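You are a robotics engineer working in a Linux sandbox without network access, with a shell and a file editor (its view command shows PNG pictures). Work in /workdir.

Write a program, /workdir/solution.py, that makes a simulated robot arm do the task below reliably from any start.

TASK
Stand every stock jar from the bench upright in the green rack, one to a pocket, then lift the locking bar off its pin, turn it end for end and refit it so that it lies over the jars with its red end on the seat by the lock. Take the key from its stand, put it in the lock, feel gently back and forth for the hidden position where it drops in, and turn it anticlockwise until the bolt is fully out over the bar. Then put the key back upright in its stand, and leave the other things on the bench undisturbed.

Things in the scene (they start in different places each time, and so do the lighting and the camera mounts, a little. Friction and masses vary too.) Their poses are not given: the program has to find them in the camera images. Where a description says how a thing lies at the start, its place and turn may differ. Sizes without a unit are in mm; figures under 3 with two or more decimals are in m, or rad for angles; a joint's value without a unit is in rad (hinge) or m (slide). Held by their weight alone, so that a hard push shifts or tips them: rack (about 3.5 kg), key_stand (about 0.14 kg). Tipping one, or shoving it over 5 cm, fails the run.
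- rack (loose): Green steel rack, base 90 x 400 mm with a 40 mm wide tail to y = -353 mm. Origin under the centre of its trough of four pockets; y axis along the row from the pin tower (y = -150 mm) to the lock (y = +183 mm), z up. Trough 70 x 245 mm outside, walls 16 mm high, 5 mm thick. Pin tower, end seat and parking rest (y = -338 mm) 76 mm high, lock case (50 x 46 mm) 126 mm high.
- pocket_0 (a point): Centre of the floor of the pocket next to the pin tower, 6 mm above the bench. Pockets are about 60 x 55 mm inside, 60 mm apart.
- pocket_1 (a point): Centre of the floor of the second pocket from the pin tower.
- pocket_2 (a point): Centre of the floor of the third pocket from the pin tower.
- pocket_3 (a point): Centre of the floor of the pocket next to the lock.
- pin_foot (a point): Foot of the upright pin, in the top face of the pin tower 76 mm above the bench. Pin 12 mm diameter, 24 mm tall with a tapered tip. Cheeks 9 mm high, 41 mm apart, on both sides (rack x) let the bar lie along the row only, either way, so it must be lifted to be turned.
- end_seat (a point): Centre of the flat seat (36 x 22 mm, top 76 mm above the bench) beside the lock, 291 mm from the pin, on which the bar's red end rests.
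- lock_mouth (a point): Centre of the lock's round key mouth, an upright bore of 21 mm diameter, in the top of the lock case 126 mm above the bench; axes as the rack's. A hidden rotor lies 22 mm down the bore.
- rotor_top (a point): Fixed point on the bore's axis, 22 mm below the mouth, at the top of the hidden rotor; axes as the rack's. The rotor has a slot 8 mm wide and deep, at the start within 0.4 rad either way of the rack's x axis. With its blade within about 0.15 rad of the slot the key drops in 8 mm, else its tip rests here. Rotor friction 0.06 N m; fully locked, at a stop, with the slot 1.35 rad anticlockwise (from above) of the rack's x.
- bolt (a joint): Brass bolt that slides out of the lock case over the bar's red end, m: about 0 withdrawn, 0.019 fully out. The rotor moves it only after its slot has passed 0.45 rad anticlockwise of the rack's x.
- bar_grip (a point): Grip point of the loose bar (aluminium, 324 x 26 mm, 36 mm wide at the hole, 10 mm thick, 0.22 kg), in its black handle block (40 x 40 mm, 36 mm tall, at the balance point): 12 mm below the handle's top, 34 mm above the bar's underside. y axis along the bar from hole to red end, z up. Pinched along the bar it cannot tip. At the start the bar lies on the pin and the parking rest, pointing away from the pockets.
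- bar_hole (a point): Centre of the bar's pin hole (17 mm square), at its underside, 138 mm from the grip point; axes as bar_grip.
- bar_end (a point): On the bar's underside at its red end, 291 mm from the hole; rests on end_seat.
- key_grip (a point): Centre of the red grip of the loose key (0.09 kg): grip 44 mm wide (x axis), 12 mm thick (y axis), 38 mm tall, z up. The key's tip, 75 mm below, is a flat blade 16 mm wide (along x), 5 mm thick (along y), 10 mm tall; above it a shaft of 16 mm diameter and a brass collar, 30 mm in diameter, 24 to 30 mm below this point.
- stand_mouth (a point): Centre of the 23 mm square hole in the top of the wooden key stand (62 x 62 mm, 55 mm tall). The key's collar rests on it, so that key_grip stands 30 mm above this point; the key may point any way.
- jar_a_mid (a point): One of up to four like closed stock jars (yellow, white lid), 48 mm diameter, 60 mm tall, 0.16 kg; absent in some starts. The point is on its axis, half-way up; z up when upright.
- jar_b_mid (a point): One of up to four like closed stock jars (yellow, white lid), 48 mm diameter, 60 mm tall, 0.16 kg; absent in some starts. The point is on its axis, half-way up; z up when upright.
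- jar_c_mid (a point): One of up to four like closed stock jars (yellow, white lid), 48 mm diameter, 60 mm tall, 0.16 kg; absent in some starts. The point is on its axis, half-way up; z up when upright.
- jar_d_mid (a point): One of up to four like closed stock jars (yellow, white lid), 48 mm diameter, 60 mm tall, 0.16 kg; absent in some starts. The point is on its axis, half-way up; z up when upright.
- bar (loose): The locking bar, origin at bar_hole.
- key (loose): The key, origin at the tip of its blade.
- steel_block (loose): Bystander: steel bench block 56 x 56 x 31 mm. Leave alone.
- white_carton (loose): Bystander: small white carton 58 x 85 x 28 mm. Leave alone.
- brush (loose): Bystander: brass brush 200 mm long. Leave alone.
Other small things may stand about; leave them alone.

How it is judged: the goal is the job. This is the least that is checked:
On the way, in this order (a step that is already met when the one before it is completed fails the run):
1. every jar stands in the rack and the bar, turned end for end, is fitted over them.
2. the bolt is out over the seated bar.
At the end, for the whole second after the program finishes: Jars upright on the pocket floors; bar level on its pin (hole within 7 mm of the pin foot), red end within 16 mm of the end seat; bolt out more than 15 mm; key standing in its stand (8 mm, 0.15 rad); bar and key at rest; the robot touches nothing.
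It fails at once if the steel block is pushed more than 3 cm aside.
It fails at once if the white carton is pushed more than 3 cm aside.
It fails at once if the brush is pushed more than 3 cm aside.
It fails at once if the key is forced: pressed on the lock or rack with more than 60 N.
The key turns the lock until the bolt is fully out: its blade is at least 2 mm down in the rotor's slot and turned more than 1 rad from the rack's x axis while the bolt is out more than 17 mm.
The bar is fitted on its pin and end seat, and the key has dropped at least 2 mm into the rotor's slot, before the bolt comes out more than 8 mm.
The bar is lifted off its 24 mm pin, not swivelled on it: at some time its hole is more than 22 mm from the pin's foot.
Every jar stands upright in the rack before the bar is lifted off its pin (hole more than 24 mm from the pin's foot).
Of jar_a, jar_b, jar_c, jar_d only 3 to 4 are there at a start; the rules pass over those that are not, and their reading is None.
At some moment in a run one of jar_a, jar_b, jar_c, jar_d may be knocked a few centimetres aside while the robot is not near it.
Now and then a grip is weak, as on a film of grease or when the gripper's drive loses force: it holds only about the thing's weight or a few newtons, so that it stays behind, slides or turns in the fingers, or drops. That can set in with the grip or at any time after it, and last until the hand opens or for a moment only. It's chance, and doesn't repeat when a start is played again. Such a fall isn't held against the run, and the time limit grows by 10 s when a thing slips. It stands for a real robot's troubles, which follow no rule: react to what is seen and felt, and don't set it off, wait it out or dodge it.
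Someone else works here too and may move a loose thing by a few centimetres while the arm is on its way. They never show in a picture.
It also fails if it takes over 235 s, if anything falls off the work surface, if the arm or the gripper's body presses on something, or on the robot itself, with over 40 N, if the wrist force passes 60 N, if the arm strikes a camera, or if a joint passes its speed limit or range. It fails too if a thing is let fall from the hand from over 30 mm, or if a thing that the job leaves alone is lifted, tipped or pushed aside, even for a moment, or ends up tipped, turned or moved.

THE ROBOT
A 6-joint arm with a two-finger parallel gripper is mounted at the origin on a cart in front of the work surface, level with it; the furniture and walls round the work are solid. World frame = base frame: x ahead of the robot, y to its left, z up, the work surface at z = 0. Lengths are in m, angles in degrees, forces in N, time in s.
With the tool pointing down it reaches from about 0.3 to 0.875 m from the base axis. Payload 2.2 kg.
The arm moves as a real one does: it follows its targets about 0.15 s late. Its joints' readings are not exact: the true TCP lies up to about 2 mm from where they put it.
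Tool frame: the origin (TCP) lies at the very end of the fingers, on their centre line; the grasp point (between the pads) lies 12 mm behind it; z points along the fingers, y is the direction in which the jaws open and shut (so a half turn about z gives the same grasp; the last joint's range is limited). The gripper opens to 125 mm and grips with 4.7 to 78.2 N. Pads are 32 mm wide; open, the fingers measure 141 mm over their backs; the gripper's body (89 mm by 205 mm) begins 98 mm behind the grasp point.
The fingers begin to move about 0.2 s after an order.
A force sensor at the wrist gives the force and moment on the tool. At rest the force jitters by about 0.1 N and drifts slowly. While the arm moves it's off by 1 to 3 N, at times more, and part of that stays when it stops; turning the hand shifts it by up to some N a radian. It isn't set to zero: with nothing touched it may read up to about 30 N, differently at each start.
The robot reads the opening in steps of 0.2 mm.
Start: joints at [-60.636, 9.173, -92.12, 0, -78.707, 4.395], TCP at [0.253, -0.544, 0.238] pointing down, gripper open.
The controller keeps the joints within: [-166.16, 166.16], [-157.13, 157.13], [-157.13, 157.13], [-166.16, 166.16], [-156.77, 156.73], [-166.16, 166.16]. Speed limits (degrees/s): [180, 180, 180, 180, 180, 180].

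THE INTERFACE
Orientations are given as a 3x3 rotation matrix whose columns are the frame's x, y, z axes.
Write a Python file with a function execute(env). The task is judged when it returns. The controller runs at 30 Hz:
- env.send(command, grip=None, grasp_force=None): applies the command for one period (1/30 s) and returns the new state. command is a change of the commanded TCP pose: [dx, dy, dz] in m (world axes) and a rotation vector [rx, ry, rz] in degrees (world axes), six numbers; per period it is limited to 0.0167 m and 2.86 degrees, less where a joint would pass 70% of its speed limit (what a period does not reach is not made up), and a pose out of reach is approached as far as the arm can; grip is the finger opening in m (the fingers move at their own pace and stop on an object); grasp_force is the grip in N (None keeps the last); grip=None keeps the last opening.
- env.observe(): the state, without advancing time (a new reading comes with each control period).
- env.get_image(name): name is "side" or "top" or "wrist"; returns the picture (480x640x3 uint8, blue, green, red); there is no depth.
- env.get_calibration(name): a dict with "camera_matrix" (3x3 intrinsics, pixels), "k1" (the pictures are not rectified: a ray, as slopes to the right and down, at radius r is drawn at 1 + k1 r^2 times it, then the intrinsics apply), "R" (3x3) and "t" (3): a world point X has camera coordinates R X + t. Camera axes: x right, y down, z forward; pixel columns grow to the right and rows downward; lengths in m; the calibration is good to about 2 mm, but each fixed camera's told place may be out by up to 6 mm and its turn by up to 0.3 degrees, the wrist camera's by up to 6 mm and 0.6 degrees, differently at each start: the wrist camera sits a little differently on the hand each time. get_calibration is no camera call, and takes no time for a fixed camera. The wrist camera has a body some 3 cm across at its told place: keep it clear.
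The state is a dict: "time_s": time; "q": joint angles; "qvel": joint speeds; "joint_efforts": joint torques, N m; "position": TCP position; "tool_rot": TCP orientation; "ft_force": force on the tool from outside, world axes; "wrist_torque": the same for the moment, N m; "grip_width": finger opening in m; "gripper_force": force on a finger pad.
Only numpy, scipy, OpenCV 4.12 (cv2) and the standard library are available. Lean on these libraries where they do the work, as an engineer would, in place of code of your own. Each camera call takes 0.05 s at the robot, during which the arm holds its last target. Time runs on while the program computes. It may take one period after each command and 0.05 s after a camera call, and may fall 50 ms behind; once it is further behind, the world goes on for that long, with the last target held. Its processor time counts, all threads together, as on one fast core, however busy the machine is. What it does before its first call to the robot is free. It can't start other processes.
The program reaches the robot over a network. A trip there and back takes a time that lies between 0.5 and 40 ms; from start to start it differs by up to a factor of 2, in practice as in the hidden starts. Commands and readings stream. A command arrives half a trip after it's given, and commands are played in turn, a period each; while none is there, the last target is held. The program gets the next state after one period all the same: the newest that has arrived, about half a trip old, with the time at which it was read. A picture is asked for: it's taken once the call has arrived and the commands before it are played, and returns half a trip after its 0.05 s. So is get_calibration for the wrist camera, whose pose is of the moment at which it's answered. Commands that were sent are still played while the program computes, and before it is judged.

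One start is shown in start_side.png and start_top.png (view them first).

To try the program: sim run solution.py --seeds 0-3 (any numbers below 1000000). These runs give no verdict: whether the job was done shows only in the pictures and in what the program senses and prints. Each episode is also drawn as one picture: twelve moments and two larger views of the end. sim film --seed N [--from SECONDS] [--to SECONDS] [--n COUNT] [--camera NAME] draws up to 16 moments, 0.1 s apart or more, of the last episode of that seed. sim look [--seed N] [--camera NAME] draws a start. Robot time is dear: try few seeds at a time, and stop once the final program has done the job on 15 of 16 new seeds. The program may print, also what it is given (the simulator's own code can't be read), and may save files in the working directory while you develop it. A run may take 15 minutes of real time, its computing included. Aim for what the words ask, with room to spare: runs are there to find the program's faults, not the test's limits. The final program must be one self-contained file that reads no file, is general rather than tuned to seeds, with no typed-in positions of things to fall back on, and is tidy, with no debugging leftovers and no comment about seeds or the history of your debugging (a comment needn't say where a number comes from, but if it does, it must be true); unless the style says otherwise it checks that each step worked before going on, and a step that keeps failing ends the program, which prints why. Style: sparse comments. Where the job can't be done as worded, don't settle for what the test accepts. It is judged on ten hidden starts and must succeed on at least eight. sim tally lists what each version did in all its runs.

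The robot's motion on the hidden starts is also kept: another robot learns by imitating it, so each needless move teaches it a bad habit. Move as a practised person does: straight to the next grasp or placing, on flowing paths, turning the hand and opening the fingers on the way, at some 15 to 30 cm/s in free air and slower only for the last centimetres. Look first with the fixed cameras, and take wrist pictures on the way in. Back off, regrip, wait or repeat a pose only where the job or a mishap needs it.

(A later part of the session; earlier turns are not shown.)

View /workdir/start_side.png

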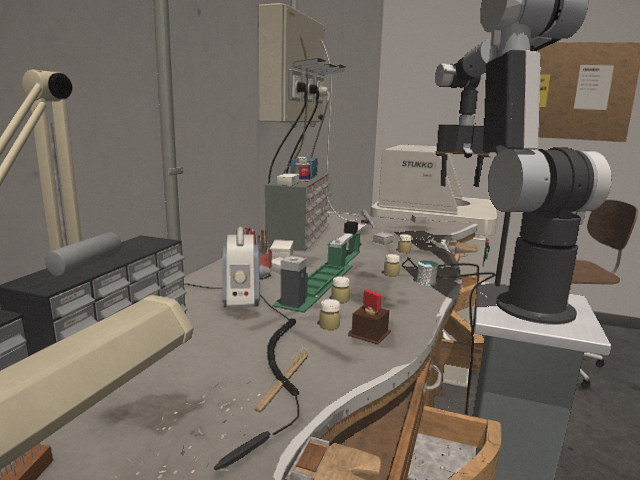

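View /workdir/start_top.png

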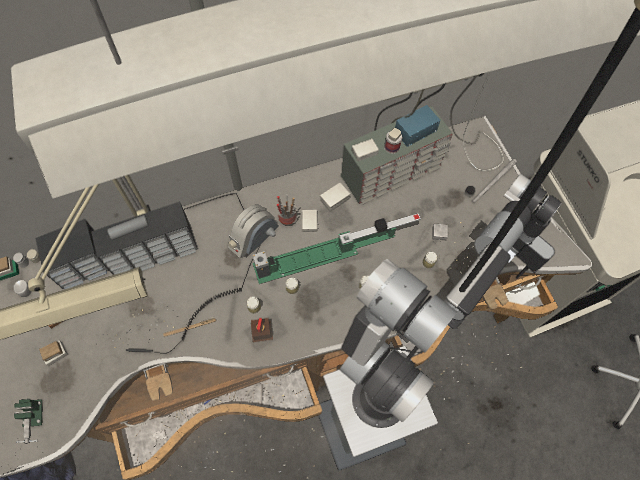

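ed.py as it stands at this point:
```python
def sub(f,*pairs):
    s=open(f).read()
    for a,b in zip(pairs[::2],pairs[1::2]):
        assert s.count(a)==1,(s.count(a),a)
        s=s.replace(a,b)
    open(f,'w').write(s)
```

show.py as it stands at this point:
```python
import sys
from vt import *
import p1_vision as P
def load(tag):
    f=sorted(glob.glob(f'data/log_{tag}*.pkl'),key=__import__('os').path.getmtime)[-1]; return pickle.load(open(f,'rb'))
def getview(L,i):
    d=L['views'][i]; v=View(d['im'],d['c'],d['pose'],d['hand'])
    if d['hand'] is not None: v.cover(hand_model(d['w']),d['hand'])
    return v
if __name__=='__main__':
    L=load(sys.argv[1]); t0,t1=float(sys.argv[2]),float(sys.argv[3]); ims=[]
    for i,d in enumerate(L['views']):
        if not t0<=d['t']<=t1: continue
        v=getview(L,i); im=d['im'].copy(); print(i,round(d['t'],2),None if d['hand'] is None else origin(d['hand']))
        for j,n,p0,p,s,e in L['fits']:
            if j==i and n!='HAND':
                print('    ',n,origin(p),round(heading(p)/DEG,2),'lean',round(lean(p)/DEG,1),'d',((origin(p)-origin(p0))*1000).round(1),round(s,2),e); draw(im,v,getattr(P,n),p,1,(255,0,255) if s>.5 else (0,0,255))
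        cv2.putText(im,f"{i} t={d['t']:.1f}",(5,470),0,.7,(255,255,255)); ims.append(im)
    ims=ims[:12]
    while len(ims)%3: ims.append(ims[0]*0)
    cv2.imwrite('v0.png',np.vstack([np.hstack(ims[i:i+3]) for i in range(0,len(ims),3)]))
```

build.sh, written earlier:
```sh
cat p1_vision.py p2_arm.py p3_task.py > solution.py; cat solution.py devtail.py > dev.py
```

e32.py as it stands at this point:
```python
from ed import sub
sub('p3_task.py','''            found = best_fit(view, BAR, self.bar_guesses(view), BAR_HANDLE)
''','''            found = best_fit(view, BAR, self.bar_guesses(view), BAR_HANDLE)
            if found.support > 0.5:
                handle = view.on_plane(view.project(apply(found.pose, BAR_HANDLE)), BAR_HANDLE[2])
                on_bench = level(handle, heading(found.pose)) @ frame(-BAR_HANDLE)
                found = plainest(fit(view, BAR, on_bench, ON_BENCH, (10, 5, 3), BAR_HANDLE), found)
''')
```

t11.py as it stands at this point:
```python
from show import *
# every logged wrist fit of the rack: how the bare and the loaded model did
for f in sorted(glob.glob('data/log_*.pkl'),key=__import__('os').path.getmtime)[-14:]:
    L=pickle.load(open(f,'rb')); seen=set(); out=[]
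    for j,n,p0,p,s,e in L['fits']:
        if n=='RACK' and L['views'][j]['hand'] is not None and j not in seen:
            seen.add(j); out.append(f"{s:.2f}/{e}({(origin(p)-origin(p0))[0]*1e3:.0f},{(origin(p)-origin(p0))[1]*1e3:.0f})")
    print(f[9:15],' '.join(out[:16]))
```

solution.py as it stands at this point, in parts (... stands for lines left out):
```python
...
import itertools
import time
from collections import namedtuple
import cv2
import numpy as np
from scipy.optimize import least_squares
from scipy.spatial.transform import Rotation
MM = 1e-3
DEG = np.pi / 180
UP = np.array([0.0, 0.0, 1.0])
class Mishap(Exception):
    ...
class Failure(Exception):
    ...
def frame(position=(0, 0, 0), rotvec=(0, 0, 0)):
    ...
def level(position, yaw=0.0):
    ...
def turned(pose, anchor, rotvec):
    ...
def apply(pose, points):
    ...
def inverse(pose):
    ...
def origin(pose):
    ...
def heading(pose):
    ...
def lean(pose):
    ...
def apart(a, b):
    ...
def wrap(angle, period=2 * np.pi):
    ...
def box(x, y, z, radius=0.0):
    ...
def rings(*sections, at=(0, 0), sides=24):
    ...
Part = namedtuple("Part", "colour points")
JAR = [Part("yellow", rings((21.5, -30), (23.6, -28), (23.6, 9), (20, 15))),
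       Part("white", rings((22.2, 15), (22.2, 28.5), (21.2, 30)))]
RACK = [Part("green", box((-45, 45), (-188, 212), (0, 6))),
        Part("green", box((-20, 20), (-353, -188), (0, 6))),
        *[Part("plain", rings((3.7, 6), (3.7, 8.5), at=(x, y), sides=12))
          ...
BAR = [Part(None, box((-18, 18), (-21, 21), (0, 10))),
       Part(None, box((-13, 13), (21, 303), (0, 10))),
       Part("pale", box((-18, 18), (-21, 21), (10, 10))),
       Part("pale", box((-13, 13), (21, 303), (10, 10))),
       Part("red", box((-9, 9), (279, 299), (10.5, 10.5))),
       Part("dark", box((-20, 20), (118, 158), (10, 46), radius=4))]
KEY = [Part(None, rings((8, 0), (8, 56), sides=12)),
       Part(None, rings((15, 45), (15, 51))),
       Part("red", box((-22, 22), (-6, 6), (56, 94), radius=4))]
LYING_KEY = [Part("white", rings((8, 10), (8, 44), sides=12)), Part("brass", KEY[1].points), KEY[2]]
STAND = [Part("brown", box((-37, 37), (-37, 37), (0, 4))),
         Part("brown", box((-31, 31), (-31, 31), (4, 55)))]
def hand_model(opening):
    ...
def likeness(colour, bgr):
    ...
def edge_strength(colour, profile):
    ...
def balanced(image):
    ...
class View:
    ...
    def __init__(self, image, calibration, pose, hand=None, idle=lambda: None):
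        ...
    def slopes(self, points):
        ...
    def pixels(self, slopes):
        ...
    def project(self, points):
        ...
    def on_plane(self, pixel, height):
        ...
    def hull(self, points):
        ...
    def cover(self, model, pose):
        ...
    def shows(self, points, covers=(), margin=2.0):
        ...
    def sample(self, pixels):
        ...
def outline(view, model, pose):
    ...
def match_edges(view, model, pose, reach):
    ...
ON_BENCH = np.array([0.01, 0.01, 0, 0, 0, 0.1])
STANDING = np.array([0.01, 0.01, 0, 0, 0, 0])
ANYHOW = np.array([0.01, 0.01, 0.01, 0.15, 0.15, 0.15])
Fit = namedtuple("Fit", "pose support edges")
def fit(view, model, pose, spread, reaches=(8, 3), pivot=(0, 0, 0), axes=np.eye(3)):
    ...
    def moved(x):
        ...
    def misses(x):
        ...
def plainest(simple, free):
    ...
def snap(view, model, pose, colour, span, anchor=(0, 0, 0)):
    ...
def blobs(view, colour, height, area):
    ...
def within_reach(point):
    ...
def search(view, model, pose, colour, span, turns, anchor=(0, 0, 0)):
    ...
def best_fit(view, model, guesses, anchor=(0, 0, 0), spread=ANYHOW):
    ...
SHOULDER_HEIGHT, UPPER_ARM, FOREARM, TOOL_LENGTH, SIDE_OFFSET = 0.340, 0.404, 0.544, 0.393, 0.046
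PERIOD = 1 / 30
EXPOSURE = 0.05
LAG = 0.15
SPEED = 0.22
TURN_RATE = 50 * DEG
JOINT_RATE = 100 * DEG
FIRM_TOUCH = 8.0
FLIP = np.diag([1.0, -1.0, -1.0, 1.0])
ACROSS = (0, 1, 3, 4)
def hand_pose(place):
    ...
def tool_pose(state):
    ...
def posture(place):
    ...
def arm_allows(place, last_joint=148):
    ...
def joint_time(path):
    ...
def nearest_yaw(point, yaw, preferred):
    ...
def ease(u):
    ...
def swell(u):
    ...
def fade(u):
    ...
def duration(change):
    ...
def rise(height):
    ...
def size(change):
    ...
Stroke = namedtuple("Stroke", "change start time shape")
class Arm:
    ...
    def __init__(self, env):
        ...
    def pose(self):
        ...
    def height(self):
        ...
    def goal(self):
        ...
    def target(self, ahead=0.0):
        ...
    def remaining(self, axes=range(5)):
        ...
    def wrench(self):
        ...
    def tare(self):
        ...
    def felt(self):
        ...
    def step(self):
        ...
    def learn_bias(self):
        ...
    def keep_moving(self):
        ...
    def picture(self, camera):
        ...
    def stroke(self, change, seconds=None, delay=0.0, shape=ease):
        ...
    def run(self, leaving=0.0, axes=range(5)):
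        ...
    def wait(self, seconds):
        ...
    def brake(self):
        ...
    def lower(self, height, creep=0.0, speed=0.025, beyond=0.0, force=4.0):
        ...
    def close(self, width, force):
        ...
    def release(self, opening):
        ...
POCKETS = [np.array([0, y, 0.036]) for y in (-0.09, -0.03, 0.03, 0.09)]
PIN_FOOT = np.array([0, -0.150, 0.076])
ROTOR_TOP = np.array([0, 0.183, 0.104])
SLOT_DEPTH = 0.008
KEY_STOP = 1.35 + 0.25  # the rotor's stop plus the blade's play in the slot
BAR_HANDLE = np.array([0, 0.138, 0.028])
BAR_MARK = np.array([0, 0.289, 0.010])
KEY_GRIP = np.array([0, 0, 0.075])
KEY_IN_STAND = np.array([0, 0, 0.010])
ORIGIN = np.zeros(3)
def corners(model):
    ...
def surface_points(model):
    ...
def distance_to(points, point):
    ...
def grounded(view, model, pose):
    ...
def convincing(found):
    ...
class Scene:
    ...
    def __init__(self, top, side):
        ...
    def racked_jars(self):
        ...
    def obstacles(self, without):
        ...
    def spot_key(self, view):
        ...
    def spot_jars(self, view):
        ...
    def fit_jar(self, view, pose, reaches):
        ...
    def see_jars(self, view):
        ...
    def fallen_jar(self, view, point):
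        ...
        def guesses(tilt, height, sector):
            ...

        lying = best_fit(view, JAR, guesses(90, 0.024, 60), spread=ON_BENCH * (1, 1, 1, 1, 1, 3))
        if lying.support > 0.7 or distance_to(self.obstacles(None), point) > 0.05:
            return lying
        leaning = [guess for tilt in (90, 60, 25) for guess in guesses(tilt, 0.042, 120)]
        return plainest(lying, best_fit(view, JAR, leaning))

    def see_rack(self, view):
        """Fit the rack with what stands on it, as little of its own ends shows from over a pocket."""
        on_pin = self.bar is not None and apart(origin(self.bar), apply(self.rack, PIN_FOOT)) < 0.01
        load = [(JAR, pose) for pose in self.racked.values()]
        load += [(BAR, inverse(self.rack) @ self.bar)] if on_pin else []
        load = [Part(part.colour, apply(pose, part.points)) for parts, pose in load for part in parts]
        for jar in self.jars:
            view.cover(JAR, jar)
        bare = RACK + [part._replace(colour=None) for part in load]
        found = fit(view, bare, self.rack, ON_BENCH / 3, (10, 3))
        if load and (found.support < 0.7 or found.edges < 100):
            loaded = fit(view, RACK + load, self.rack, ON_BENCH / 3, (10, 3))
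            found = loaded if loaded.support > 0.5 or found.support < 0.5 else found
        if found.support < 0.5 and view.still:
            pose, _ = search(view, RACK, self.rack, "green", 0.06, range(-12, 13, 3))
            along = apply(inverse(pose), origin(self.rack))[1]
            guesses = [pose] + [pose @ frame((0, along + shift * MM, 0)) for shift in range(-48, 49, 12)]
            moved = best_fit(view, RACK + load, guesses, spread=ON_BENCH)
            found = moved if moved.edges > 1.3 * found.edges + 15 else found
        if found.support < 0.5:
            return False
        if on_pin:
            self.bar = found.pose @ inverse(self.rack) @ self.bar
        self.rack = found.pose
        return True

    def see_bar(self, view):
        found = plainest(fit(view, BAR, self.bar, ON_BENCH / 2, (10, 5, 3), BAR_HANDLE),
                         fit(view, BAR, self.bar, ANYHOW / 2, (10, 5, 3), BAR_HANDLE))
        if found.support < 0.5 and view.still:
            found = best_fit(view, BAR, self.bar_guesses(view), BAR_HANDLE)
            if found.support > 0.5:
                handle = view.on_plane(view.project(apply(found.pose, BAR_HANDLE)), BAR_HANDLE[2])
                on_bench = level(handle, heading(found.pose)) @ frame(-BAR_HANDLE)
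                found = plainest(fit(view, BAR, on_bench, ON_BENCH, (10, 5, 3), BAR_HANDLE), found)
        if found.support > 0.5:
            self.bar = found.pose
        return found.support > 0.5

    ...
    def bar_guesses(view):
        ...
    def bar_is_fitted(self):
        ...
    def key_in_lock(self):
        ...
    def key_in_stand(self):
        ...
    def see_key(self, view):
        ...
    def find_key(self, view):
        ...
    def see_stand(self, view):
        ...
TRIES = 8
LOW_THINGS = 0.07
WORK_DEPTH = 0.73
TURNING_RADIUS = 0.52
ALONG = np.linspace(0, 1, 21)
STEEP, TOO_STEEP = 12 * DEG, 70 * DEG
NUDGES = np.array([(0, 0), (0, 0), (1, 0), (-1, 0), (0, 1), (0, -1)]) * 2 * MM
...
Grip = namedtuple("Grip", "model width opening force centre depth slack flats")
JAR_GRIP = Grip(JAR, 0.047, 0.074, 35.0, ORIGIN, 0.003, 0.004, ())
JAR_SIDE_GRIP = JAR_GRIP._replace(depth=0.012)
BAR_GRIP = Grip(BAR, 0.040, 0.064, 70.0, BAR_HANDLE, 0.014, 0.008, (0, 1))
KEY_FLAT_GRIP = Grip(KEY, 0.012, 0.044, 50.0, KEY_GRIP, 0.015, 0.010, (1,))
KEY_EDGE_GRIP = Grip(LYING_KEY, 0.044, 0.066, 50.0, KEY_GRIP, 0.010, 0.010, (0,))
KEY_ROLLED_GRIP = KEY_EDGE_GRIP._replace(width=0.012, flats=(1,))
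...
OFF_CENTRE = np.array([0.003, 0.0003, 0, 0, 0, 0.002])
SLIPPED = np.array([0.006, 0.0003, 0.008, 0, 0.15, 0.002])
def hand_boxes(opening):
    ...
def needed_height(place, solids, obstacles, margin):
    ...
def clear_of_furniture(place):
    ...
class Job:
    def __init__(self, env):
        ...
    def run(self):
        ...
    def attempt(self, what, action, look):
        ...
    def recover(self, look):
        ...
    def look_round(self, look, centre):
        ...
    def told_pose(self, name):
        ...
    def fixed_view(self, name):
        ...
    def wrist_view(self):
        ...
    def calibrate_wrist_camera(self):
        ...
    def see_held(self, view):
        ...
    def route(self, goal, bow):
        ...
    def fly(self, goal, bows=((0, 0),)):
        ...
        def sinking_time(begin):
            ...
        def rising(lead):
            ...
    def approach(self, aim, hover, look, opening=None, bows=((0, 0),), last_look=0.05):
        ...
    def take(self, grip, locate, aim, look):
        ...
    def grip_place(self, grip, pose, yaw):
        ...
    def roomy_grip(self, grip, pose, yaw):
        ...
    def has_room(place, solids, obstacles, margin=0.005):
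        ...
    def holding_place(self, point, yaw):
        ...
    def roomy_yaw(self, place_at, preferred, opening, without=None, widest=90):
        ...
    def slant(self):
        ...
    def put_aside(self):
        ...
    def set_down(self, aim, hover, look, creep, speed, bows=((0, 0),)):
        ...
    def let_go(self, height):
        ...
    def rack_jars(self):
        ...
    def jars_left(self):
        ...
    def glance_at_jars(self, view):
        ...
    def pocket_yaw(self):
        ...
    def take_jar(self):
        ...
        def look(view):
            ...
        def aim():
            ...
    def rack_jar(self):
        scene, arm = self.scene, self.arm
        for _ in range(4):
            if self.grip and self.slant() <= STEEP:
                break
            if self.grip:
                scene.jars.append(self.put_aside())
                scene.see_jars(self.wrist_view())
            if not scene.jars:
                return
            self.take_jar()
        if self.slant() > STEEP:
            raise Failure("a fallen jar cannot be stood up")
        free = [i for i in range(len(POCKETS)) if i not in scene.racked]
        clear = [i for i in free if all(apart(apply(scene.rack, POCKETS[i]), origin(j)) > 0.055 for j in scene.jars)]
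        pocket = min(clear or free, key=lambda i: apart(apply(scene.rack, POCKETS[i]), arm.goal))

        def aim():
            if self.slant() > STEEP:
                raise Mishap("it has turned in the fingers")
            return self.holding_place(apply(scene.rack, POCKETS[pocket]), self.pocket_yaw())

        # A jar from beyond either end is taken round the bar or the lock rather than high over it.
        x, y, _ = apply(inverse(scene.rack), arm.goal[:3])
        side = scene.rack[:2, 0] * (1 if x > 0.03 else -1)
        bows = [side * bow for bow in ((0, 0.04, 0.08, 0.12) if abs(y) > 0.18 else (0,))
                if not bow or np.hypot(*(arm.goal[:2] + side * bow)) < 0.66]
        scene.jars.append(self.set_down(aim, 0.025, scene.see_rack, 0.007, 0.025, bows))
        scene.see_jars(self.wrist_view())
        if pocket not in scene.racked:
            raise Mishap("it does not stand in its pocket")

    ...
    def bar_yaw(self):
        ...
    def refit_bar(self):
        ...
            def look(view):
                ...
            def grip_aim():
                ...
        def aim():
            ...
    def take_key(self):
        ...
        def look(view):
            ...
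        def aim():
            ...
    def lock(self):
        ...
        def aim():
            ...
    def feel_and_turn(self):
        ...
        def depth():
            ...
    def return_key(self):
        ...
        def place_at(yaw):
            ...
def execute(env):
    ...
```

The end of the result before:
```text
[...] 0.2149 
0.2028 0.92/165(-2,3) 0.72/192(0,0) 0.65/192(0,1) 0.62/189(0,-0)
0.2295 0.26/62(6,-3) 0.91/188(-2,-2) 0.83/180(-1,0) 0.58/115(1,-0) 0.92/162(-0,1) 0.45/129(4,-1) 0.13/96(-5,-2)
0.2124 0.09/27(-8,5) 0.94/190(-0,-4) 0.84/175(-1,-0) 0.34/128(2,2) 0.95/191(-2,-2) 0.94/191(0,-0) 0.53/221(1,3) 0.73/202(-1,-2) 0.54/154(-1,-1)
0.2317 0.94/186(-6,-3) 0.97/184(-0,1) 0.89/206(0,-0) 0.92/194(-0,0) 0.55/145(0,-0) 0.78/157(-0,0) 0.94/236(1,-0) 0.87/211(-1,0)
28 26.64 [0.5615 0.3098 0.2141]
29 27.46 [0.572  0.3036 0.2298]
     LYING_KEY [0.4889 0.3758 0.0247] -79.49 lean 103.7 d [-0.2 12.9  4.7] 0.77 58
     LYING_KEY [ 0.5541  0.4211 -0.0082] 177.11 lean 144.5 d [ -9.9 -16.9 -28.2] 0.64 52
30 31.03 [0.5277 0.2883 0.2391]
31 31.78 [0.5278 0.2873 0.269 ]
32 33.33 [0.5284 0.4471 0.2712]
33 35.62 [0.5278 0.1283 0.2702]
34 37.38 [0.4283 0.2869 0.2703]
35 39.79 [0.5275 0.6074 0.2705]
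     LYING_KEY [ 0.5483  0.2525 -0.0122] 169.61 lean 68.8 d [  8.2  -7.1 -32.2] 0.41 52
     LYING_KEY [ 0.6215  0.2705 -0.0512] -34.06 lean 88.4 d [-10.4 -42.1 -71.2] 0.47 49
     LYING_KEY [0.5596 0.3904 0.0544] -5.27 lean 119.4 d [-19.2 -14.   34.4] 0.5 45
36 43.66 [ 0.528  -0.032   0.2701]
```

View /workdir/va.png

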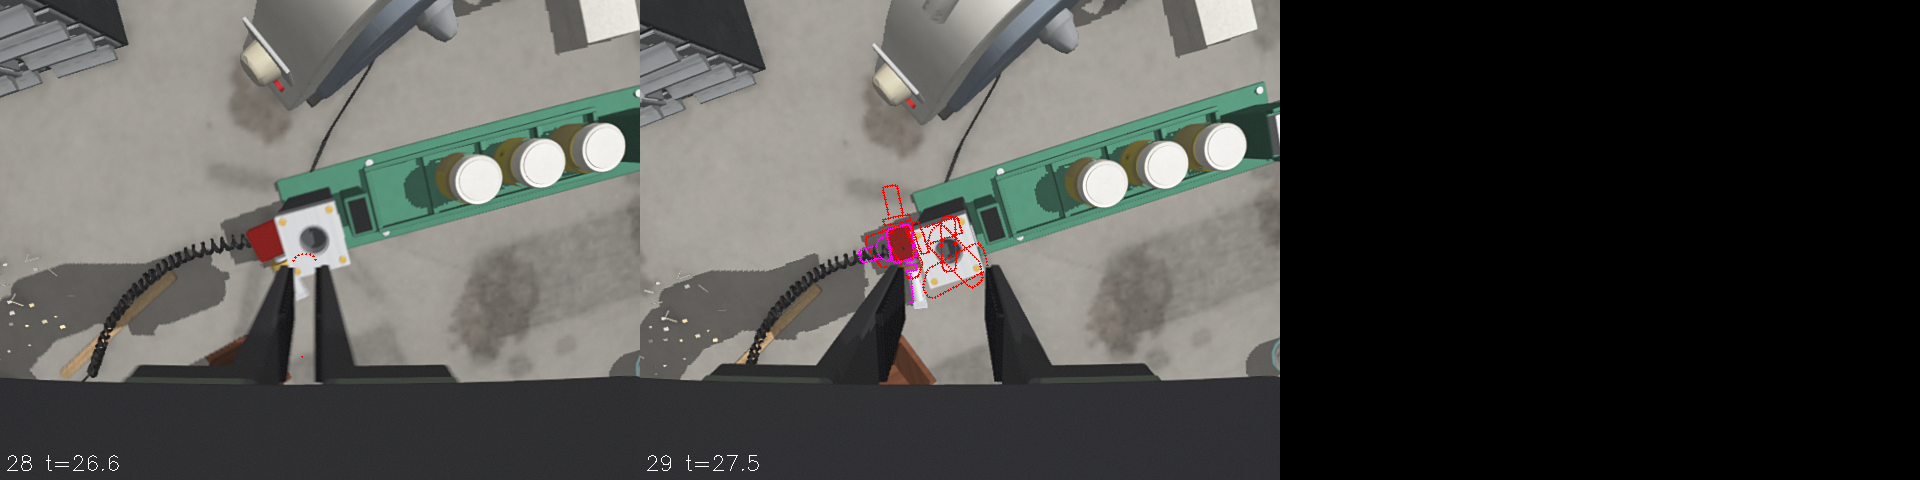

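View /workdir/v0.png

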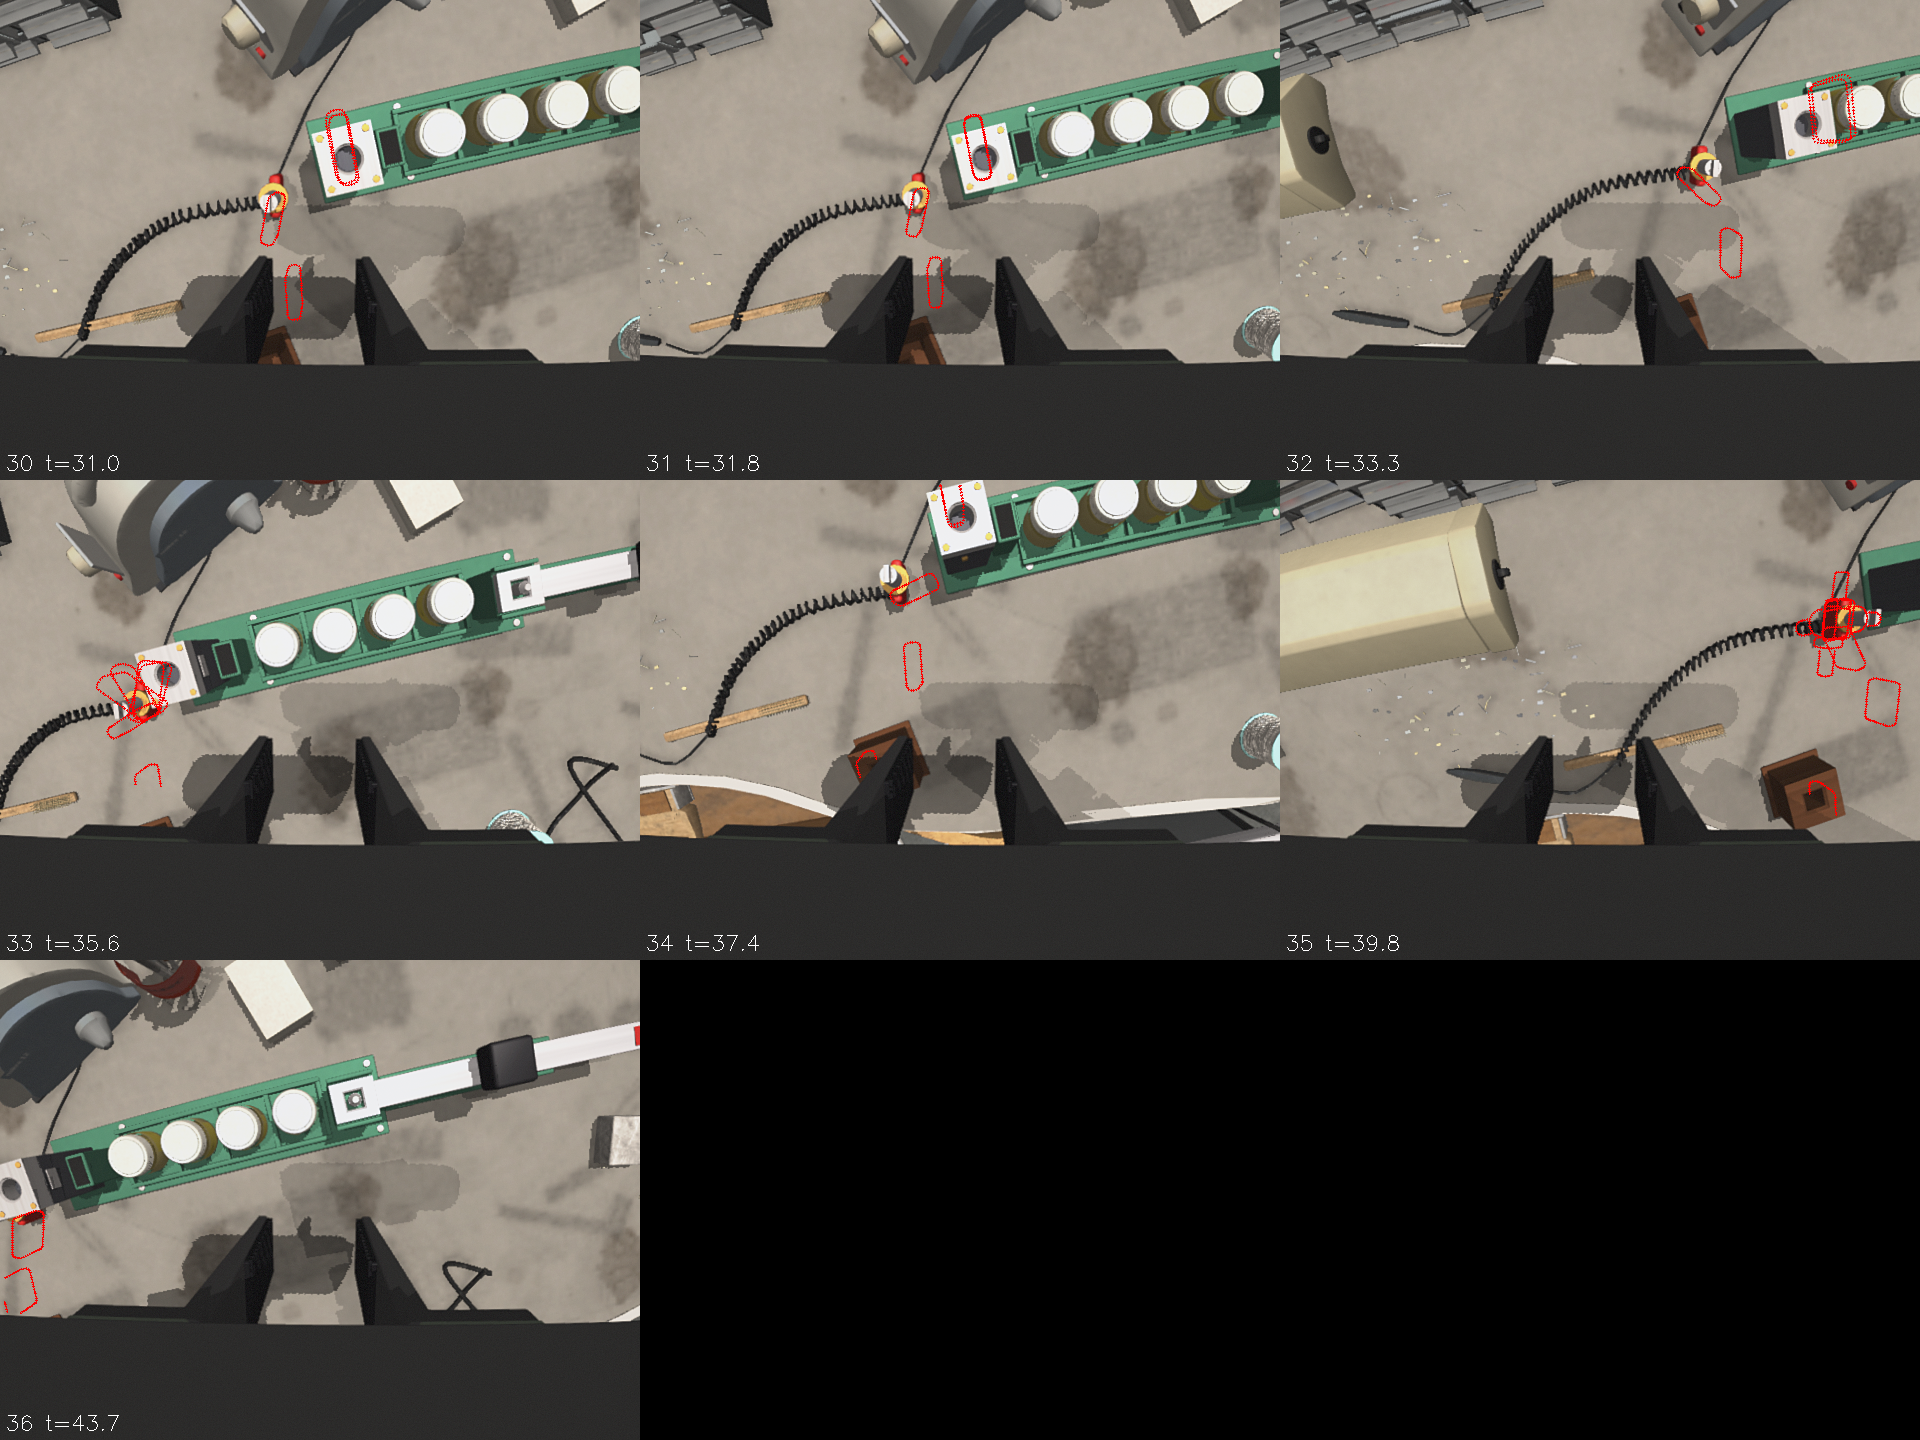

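```bash
cd /workdir && cat > e37.py <<'E'
from ed import sub
s=open('p3_task.py').read()
a=s.index('    def see_rack(self'); b=s.index('    def see_bar(self')
s=s[:a]+'''    def see_rack(self, view, with_load=False):
        """Fit the rack; with_load, what stands on it helps, as little of its own ends shows from a pocket."""
        on_pin = self.bar is not None and apart(origin(self.bar), apply(self.rack, PIN_FOOT)) < 0.01
        load = [(JAR, pose) for pose in self.racked.values()]
        load += [(BAR, inverse(self.rack) @ self.bar)] if on_pin else []
        model = RACK + [Part(part.colour if with_load else None, apply(pose, part.points))
                        for parts, pose in load for part in parts]
        for jar in self.jars:
            view.cover(JAR, jar)
        found = fit(view, model, self.rack, ON_BENCH / 3, (10, 3))
        if found.support < 0.5:
            found = plainest(found, fit(view, model, self.rack, ON_BENCH / 2, (22, 12, 6, 3)))
        if found.support < 0.5 and view.still:
            pose, _ = search(view, RACK, self.rack, "green", 0.06, range(-12, 13, 3))
            along = apply(inverse(pose), origin(self.rack))[1]
            guesses = [pose] + [pose @ frame((0, along + shift * MM, 0)) for shift in range(-48, 49, 12)]
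            # The long edges fit anywhere along the row, so a new place must explain much more of the picture.
            moved = best_fit(view, model, guesses, spread=ON_BENCH)
            found = moved if moved.edges > 1.3 * found.edges + 15 else found
        if found.support < 0.5:
            return with_load and self.see_rack(view)
        if on_pin:
            self.bar = found.pose @ inverse(self.rack) @ self.bar
        self.rack = found.pose
        return True

'''+s[b:]
open('p3_task.py','w').write(s)
sub('p3_task.py','self.set_down(aim, 0.025, scene.see_rack,','self.set_down(aim, 0.025, lambda view: scene.see_rack(view, True),')
E
python3 e37.py; sh build.sh
cat > t12.py <<'E'
from show import *
import solution as S, time
class Sc(S.Scene):
    def __init__(s,rack): s.rack=rack; s.bar=rack@level(S.PIN_FOOT,np.pi); s.racked={}; s.jars=[]
for f in sorted(glob.glob('data/log_*.pkl')):
    L=pickle.load(open(f,'rb'))
    R=[x for x in L['fits'] if x[1]=='RACK' and L['views'][x[0]]['hand'] is not None]
    if not R or abs(L['views'][R[0][0]]['w']-.047)>.003: continue
    j=R[0][0]; later=[x for x in R if x[0]>j and x[4]>.6]
    if not later: continue
    d=L['views'][j]; v=S.View(d['im'],d['c'],d['pose'],d['hand']); v.cover(S.hand_model(d['w']),d['hand']); v.still=False
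    v.cover(S.JAR,level(origin(d['hand'])+[0,0,.003]))
    s=Sc(R[0][2]); t=time.time(); ok=s.see_rack(v,True)
    print(f[9:15],'old %.2f'%R[0][4],ok,'%.2fs'%(time.time()-t),'prior err',((origin(R[0][2])-origin(later[0][3]))*1e3).round(1)[:2],'now',((origin(s.rack)-origin(later[0][3]))*1e3).round(1)[:2])
E
python3 t12.py
```

```text
0.1989 old 0.84 True 0.06s prior err [ 1.  -1.5] now [-0.4 -1. ]
0.2124 old 0.09 True 0.28s prior err [-10.8  -3.1] now [0.5 4.5]
0.2181 old 0.93 True 0.06s prior err [-4.4 -6.9] now [ 0.2 -0.2]
0.2204 old 0.72 True 0.06s prior err [ 4.7 -0.3] now [ 0.5 -0.1]
0.2207 old 0.13 True 0.17s prior err [-13.9  -1.4] now [1.2 5.4]
0.2254 old 0.32 True 0.25s prior err [-4.9  5.4] now [1.3 4.6]
0.2286 old 0.87 True 0.06s prior err [-2.3 -7. ] now [-0.2 -0.6]
0.2295 old 0.26 True 0.17s prior err [-8.8  4.2] now [2.2 1.7]
0.2314 old 0.61 True 0.06s prior err [-3.2  7.3] now [-0.3  1.9]
0.2317 old 0.94 True 0.06s prior err [6.3 2.3] now [ 0.2 -0.8]
0.2333 old 0.93 True 0.06s prior err [-5.9 -2.4] now [-0.1 -0.9]
0.2350 old 0.76 True 0.05s prior err [ 5.2 -0.3] now [ 0.2 -0.7]
0.2404 old 1.00 True 0.05s prior err [ 0.6 -2.8] now [-0.2 -1.3]
0.2407 old 0.38 True 0.16s prior err [-3.   7.8] now [ 0.5 -0.7]
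0.2409 old 0.66 True 0.06s prior err [-3.9  3.2] now [ 0.2 -0.8]
0.2420 old 0.87 True 0.07s prior err [-3.8 -2.9] now [ 0.6 -0. ]
0.2431 old 0.69 True 0.19s prior err [-8.   7.4] now [0.4 1.1]
0.2436 old 0.91 True 0.06s prior err [ 5.2 -0. ] now [ 0.6 -0.3]
0.2445 old 0.14 True 0.17s prior err [-12.9  -1.4] now [ 0.1 -1. ]
0.2450 old 0.90 True 0.06s prior err [5.2 2.8] now [-0.1 -0.6]
0.2455 old 0.87 True 0.09s prior err [-9.2  2.7] now [-0.5 -0.2]
```

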